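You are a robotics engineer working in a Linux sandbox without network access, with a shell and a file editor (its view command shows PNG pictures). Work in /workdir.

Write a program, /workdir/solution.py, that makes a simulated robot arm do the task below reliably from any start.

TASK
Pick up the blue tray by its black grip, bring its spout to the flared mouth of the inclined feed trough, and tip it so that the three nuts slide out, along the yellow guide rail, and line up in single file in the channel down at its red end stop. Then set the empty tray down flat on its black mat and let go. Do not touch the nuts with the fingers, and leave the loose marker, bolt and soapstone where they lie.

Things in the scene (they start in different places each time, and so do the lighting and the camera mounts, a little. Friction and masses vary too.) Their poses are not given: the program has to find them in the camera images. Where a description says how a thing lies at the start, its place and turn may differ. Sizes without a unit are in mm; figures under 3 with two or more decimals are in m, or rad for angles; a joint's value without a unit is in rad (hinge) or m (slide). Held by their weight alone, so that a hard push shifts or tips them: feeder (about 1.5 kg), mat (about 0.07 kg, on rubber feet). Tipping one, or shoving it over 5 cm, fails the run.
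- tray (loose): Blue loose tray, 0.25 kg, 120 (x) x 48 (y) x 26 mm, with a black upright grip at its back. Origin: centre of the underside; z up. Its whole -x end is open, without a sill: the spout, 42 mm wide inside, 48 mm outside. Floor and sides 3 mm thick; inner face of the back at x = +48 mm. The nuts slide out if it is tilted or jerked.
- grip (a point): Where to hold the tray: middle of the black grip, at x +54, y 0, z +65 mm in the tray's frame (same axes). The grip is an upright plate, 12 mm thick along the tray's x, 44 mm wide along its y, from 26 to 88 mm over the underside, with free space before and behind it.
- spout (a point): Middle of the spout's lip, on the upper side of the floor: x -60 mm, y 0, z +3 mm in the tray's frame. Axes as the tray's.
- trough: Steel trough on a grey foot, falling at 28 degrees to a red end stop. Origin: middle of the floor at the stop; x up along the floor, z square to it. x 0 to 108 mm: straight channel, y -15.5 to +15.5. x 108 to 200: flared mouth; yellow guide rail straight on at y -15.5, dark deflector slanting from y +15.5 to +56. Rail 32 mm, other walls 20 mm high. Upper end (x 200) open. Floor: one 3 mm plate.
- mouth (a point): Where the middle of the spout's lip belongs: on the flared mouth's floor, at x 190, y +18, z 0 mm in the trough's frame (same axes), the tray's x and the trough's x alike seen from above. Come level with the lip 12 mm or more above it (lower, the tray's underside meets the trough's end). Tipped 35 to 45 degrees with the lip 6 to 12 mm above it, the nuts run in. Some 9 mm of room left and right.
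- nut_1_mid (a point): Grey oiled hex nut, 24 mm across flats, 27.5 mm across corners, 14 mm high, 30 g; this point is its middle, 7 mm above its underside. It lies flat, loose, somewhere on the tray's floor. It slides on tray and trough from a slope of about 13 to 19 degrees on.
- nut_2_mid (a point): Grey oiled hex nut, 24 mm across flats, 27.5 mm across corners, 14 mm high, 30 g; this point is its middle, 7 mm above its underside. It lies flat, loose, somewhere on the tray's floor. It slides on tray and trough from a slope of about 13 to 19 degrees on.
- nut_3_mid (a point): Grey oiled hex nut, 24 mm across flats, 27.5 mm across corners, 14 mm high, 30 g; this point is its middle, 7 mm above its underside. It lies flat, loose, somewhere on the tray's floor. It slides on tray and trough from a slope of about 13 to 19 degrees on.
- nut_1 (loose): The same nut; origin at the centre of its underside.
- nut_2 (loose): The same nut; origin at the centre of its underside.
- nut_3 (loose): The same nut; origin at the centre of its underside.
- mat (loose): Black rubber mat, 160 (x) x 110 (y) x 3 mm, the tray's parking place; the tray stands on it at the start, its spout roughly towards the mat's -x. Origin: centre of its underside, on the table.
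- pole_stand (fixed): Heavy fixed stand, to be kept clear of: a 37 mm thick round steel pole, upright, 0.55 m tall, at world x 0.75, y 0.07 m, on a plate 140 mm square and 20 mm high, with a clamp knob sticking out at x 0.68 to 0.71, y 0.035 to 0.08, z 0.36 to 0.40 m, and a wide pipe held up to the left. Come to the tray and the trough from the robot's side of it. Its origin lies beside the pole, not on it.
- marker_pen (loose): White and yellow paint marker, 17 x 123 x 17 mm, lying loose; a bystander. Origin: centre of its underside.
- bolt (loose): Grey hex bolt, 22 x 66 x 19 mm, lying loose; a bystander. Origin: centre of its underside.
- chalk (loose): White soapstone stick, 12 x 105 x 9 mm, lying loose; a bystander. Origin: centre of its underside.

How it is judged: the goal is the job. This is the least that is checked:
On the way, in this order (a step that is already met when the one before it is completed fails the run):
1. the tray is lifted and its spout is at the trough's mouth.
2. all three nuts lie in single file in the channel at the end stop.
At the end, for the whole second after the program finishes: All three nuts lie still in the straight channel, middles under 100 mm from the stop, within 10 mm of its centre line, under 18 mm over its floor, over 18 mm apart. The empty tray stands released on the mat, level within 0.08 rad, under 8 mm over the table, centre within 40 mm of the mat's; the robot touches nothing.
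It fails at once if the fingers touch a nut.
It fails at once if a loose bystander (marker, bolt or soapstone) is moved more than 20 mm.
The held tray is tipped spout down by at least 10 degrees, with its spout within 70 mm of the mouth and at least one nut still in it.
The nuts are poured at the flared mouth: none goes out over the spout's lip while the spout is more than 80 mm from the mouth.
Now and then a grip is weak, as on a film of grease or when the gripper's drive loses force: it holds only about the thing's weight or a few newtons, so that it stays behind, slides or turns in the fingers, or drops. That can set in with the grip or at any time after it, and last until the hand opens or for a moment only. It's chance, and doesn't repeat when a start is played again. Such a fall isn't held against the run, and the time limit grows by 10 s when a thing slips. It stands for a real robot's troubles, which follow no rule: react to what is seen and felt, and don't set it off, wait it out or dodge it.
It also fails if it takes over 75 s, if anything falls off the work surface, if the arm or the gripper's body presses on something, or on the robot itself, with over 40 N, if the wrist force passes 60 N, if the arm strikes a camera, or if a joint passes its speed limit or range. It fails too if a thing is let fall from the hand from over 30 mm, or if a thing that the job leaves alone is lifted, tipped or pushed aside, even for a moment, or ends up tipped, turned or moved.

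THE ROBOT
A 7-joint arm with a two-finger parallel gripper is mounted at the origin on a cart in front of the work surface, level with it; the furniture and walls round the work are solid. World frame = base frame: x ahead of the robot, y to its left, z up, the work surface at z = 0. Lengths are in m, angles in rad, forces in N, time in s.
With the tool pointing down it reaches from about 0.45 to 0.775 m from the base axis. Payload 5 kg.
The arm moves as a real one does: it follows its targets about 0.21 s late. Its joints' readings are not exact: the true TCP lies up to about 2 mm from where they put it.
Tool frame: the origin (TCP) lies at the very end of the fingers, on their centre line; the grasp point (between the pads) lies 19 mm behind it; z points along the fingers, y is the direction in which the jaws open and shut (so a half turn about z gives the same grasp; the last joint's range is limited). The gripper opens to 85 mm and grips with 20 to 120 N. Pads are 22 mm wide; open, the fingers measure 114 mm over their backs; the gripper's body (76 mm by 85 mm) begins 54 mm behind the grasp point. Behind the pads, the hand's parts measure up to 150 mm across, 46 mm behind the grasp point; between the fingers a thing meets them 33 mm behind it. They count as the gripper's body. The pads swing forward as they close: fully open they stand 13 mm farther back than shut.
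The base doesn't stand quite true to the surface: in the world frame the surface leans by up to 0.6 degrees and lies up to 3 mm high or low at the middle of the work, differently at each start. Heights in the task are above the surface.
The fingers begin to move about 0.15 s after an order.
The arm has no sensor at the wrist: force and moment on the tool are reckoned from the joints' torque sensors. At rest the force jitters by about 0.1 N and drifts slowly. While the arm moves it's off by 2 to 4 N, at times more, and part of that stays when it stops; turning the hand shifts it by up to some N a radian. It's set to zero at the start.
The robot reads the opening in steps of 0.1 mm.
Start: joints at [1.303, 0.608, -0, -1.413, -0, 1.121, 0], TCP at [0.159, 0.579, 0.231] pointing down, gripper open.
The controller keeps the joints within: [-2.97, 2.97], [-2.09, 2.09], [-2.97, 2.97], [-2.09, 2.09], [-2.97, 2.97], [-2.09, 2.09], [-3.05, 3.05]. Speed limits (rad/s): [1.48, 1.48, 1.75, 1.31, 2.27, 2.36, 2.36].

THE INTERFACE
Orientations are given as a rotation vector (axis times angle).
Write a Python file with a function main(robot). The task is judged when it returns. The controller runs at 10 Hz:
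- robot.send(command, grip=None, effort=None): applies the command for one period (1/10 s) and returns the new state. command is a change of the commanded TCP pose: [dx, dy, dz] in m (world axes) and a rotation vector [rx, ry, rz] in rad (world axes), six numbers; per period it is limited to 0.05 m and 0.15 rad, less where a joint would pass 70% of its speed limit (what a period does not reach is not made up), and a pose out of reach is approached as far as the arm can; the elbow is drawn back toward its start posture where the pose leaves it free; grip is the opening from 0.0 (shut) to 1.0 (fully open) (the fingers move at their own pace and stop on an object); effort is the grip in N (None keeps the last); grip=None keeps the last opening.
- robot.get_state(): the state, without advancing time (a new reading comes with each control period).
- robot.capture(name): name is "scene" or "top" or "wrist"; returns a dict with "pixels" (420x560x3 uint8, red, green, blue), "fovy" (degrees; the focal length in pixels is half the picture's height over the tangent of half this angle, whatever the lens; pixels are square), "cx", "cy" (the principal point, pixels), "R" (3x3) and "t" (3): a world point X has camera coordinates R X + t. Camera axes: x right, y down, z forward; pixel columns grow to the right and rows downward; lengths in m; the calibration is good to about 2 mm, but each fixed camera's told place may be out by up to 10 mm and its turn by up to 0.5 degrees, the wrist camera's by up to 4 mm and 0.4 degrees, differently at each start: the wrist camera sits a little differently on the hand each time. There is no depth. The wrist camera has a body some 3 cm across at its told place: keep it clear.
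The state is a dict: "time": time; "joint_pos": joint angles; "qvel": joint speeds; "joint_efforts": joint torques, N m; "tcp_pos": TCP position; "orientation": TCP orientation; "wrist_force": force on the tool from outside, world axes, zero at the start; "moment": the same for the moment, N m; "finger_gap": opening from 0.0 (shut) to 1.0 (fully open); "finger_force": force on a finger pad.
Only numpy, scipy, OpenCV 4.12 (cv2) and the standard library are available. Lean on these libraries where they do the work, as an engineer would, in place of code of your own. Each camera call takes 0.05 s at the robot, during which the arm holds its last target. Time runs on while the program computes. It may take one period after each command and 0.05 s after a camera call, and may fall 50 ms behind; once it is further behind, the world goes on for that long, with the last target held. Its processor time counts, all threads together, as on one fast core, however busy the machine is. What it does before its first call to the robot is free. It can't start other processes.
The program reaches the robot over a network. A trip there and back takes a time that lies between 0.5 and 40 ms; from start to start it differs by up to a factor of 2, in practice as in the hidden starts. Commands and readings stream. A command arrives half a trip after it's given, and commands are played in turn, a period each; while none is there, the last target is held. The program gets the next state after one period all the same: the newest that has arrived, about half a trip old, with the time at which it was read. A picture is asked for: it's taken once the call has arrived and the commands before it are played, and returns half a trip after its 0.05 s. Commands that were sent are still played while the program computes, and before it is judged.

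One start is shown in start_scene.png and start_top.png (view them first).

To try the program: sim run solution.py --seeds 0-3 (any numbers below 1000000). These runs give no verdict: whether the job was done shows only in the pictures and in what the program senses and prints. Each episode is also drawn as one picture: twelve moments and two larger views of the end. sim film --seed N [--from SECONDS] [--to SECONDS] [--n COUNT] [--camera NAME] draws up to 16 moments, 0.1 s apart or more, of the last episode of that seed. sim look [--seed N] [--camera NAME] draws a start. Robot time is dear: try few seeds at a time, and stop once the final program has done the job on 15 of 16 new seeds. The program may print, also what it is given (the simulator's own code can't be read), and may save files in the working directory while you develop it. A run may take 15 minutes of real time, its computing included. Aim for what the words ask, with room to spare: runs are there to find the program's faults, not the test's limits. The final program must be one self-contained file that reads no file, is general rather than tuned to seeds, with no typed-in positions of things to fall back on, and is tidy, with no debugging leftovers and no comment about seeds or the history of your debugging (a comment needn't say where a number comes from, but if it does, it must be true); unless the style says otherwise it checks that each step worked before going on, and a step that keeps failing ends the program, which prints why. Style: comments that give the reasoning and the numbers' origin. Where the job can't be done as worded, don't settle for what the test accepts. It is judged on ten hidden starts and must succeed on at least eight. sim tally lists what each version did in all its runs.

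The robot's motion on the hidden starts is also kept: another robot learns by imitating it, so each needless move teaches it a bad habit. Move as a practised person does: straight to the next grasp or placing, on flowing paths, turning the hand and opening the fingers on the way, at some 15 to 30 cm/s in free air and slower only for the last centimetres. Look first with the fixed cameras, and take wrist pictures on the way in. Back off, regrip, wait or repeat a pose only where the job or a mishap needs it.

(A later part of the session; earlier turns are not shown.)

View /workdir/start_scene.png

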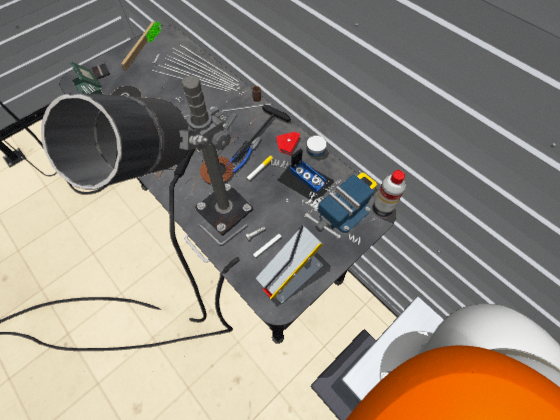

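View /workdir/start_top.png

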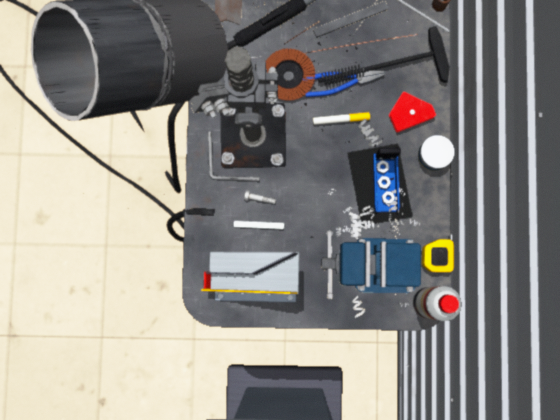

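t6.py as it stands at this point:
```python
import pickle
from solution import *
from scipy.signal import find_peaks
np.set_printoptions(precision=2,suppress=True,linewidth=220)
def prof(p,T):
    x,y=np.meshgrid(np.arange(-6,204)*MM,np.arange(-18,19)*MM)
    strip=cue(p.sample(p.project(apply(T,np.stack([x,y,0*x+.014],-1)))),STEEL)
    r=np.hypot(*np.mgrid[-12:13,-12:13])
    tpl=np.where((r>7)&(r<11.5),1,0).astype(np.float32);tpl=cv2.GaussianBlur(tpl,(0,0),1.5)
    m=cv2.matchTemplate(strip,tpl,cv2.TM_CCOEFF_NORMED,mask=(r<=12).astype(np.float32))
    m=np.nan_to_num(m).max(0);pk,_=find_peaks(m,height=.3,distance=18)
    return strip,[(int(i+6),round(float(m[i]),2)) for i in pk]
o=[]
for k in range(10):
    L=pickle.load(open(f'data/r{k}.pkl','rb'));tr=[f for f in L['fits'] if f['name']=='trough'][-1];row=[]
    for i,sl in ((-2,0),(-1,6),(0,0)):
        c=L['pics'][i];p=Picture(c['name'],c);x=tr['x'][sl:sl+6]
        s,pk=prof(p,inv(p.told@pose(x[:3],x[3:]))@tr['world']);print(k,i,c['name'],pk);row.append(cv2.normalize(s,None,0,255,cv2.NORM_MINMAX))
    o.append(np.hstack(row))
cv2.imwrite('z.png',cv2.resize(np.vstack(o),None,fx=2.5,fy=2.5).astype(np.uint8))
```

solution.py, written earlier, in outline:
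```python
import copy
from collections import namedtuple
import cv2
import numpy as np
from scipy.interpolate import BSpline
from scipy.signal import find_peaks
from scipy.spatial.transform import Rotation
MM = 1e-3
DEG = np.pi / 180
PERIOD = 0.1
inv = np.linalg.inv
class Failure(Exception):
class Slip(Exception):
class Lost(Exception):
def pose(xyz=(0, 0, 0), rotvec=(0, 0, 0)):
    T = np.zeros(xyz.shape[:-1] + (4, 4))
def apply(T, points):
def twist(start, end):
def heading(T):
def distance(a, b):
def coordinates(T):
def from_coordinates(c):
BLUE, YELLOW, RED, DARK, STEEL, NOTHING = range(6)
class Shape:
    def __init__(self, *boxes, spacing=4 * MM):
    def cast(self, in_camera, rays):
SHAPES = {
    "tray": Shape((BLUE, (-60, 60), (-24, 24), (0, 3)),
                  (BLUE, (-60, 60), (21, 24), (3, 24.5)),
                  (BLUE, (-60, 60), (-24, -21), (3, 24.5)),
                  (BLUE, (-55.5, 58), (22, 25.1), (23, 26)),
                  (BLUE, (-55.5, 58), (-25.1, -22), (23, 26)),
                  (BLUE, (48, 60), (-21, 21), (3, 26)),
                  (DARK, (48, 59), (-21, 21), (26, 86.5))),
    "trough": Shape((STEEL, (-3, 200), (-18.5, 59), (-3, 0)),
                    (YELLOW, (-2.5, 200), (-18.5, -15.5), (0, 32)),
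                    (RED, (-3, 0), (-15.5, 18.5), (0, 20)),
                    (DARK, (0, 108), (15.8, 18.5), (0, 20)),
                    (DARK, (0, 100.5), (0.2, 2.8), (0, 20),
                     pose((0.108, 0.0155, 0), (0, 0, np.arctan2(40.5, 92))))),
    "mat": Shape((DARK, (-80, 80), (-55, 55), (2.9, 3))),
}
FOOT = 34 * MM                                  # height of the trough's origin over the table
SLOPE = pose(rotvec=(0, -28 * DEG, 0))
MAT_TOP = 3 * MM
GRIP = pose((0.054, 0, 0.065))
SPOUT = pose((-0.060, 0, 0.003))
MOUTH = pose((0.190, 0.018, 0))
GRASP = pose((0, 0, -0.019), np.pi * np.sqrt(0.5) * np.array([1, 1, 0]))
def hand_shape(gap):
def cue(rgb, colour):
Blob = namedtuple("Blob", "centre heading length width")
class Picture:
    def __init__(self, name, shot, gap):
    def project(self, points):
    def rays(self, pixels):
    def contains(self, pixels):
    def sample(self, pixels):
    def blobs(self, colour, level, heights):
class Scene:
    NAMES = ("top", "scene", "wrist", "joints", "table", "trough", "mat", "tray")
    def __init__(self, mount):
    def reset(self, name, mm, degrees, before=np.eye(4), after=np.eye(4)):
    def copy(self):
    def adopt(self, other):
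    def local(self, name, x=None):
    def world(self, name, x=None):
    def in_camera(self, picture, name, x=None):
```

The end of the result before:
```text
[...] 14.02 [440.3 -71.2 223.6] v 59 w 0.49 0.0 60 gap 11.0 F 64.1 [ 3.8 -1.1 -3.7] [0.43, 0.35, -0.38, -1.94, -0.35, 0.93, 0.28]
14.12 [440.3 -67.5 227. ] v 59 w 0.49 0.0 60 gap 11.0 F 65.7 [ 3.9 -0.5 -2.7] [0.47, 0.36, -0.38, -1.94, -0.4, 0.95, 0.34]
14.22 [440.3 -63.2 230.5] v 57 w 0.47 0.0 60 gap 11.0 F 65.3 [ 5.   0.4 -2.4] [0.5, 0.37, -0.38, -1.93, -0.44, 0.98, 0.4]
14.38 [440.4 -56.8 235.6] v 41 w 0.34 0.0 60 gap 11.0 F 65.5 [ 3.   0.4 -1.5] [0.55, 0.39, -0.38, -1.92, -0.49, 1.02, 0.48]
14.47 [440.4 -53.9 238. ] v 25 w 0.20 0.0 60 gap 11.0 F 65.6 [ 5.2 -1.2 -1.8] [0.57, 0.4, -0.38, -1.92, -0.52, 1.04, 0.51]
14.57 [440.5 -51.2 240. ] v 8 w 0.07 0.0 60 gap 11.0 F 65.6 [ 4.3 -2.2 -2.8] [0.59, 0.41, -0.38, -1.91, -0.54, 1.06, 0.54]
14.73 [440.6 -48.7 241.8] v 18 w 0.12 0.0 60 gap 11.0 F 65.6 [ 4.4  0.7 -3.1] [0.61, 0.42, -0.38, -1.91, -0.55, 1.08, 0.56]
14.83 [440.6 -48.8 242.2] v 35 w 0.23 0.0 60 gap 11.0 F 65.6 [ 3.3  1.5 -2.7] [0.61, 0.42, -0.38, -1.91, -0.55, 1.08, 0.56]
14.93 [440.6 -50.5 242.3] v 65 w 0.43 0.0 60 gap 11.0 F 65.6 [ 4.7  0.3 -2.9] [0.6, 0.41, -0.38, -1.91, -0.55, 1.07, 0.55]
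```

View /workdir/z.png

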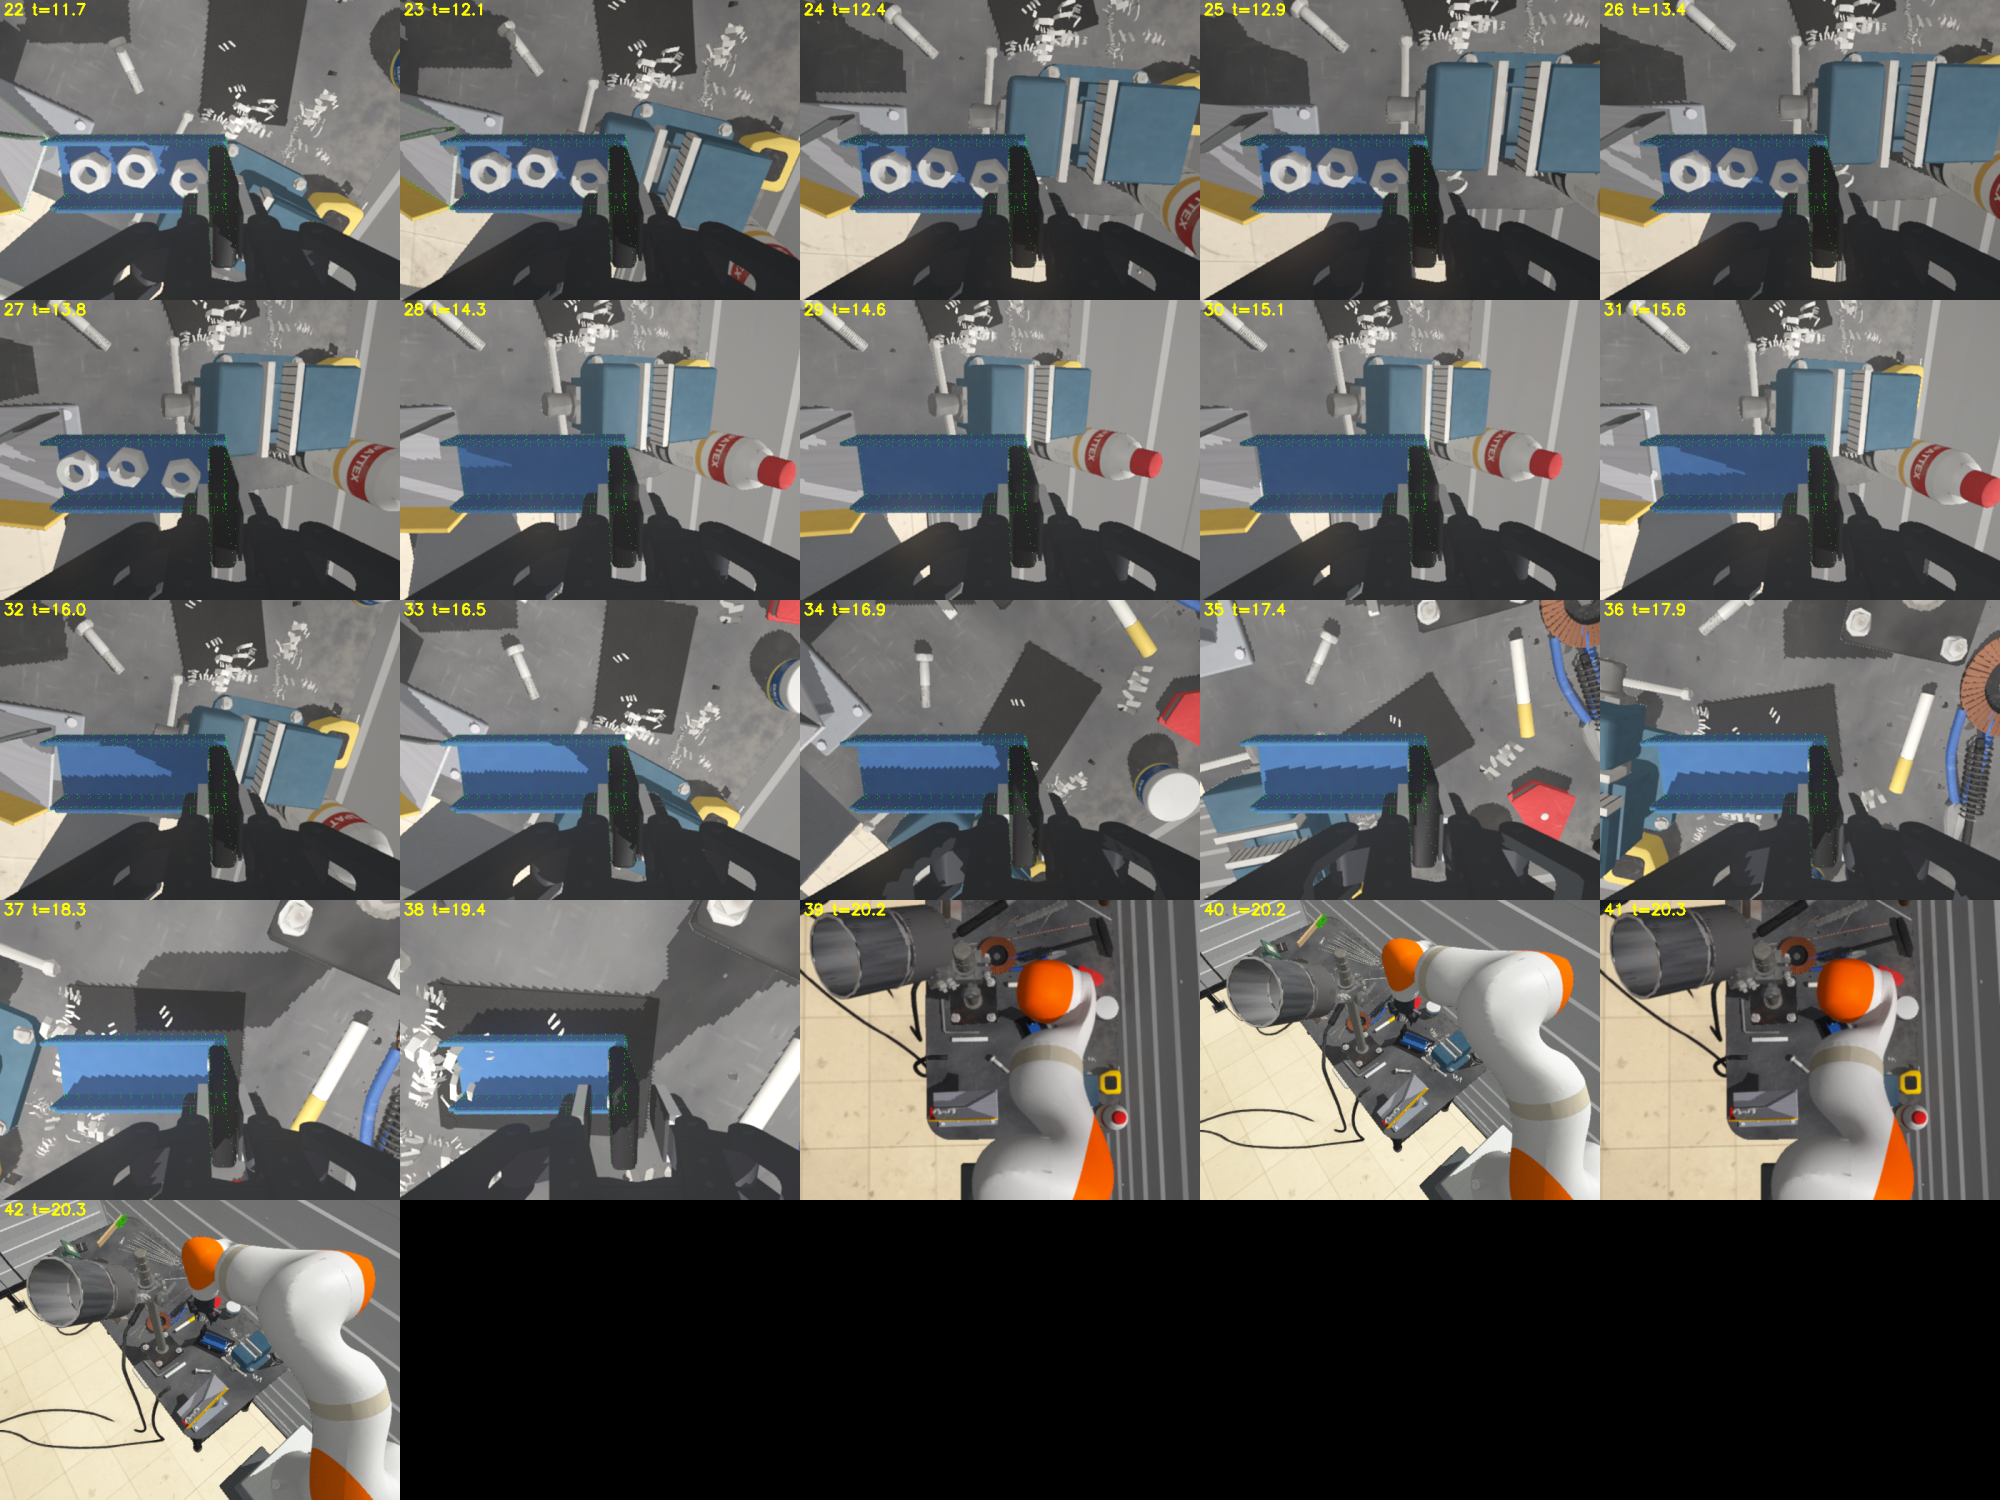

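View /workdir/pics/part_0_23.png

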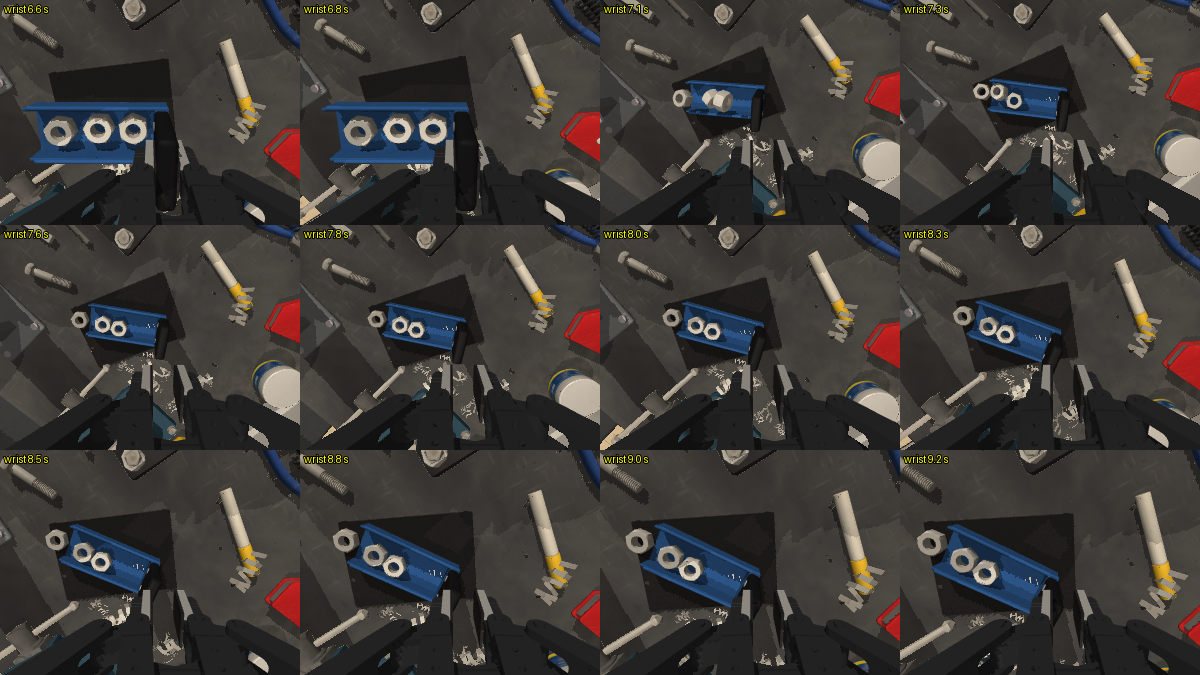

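```bash
cd /workdir; cat > t6.py <<'E'
import pickle
from solution import *
np.set_printoptions(precision=2,suppress=True,linewidth=220)
def prof(p,T):
    x,y=np.meshgrid(np.arange(-6,113)*MM,np.arange(-18,19)*MM)
    plan=cue(p.sample(p.project(apply(T,np.stack([x,y,0*x+.014],-1)))),STEEL)
    def at(r,a):
        i,j=round(r*np.sin(a))+12,round(r*np.cos(a))+12
        return plan[i:i+13,j:j+95]
    d=np.array([at(9.5,a)-at(4,a) for a in np.linspace(0,2*np.pi,16,endpoint=False)])
    m=np.percentile(d,25,axis=0).max(0);pk,_=find_peaks(m,height=.02,distance=18)
    return plan,[(int(i+6),round(float(m[i]),2)) for i in pk]
o=[]
for k in list(range(19))+[20]:
    L=pickle.load(open(f'data/r{k}.pkl','rb'));tr=[f for f in L['fits'] if f['name']=='trough'][-1];row=[];pr=[]
    for i,sl in ((-2,0),(-1,6),(0,0),(1,6)):
        c=L['pics'][i];p=Picture(c['name'],c,1);x=tr['x'][sl:sl+6]
        s,pk=prof(p,inv(p.told@pose(x[:3],x[3:]))@tr['world']);pr.append(pk);row.append(cv2.normalize(s,None,0,255,cv2.NORM_MINMAX))
    print(k,*pr,sep=' | ');o.append(np.hstack(row[:2]))
cv2.imwrite('z.png',cv2.resize(np.hstack([np.vstack(o[:10]),np.vstack(o[10:])]),None,fx=3,fy=3).astype(np.uint8))
for k in range(10,18):
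    L=pickle.load(open(f'data/r{k}.pkl','rb'));ev={n:t for t,n,r in L['ev']};S={s['time']:s for s,*_ in L['steps']}
    print(k,'release - grasp z %.1f'%((S[ev['release']]['tcp_pos'][2]-S[ev['carry']]['tcp_pos'][2])*1e3),'after %.1f'%((S[ev['withdraw']]['tcp_pos'][2]-S[ev['carry']]['tcp_pos'][2])*1e3),S[ev['carry']]['wrist_force'][2].round(1),S[ev['release']]['wrist_force'][2].round(1))
E
python3 t6.py; sim tally | tail -8
```

View /workdir/z.png

```text
0 | [(16, 0.15), (38, 0.16), (62, 0.17)] | [(15, 0.28), (38, 0.3), (62, 0.32)] | [] | []
1 | [(15, 0.2), (39, 0.23), (63, 0.23), (81, 0.12)] | [(14, 0.13), (40, 0.14), (64, 0.18)] | [] | []
2 | [(15, 0.18), (39, 0.21), (62, 0.21), (80, 0.07)] | [(15, 0.13), (39, 0.19), (63, 0.18)] | [] | []
3 | [(14, 0.19), (38, 0.22), (62, 0.25)] | [(14, 0.28), (38, 0.27), (62, 0.35)] | [] | []
4 | [(14, 0.23), (37, 0.23), (61, 0.26)] | [(13, 0.24), (37, 0.29), (61, 0.28)] | [] | []
5 | [(13, 0.38), (37, 0.46), (61, 0.42)] | [(13, 0.28), (36, 0.2), (74, 0.15)] | [] | []
6 | [(14, 0.22), (38, 0.21), (61, 0.24)] | [(13, 0.16), (38, 0.22), (61, 0.28)] | [] | []
7 | [(14, 0.22), (39, 0.24), (65, 0.25), (83, 0.07)] | [(14, 0.25), (39, 0.29), (65, 0.27)] | [] | []
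8 | [(13, 0.22), (36, 0.21), (61, 0.22)] | [(13, 0.15), (36, 0.2), (60, 0.15)] | [] | []
9 | [(15, 0.24), (38, 0.25), (63, 0.2)] | [(13, 0.33), (37, 0.32), (63, 0.31)] | [] | []
10 | [(14, 0.09), (37, 0.13), (62, 0.13)] | [(13, 0.18), (37, 0.22), (62, 0.2)] | [] | []
11 | [(14, 0.14), (37, 0.18), (62, 0.16)] | [(14, 0.2), (37, 0.23), (62, 0.25)] | [] | []
12 | [(13, 0.16), (37, 0.19), (62, 0.18), (80, 0.1)] | [(14, 0.22), (39, 0.22), (63, 0.21)] | [] | []
13 | [(14, 0.38), (37, 0.37), (61, 0.44)] | [(13, 0.43), (37, 0.38), (60, 0.43)] | [] | []
14 | [(15, 0.11), (39, 0.12), (64, 0.13)] | [(14, 0.21), (38, 0.21), (64, 0.22)] | [(58, 0.03)] | []
15 | [(14, 0.2), (38, 0.2), (63, 0.22), (81, 0.09)] | [(14, 0.27), (38, 0.29), (63, 0.28)] | [] | []
16 | [(14, 0.2), (37, 0.24), (63, 0.24)] | [(13, 0.3), (37, 0.29), (63, 0.31)] | [] | []
17 | [(16, 0.19), (39, 0.17), (62, 0.19)] | [(15, 0.14), (39, 0.25), (63, 0.15)] | [] | []
18 | [(17, 0.08), (37, 0.08), (64, 0.07)] | [(16, 0.06), (37, 0.08), (64, 0.06)] | [] | []
20 | [(13, 0.25), (36, 0.26), (60, 0.23), (78, 0.15)] | [(12, 0.12), (35, 0.13), (60, 0.14)] | [] | []
10 release - grasp z 1.9 after 0.6 9.8 -3.5
11 release - grasp z 2.4 after 1.2 8.1 -4.4
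12 release - grasp z 1.8 after 0.6 6.7 -2.9
13 release - grasp z 3.0 after 1.8 8.2 0.5
14 release - grasp z 2.2 after 1.0 7.0 -2.5
15 release - grasp z 2.7 after 1.5 6.9 -2.7
16 release - grasp z 2.1 after 0.9 10.2 -0.2
17 release - grasp z 1.2 after -0.1 10.8 1.9
version 3, dev.py: 2 runs, on seeds 0-1; peak wrist force 12 N, highest fall 18 mm, largest shift of a thing to be left alone 0 mm
version 4, dev.py: 8 runs, on seeds 2-9; peak wrist force 34 N, highest fall 18 mm, largest shift of a thing to be left alone 0 mm
version 5, dev.py: 8 runs, on seeds 10-17; peak wrist force 10 N, highest fall 16 mm, largest shift of a thing to be left alone 0 mm
version 6, inj_A.py: 1 runs, on seeds 20; peak wrist force 16 N, highest fall 10 mm, largest shift of a thing to be left alone 0 mm
version 7, inj_B.py: 1 runs, on seeds 21; peak wrist force 7 N, highest fall 131 mm, largest shift of a thing to be left alone 0 mm
version 8, inj_C.py: 1 runs, on seeds 22; peak wrist force 10 N, highest fall 132 mm, largest shift of a thing to be left alone 5 mm
version 9, inj_D.py: 1 runs, on seeds 23; peak wrist force 60 N, highest fall 106 mm, largest shift of a thing to be left alone 0 mm
The program as it stands hasn't run.
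```

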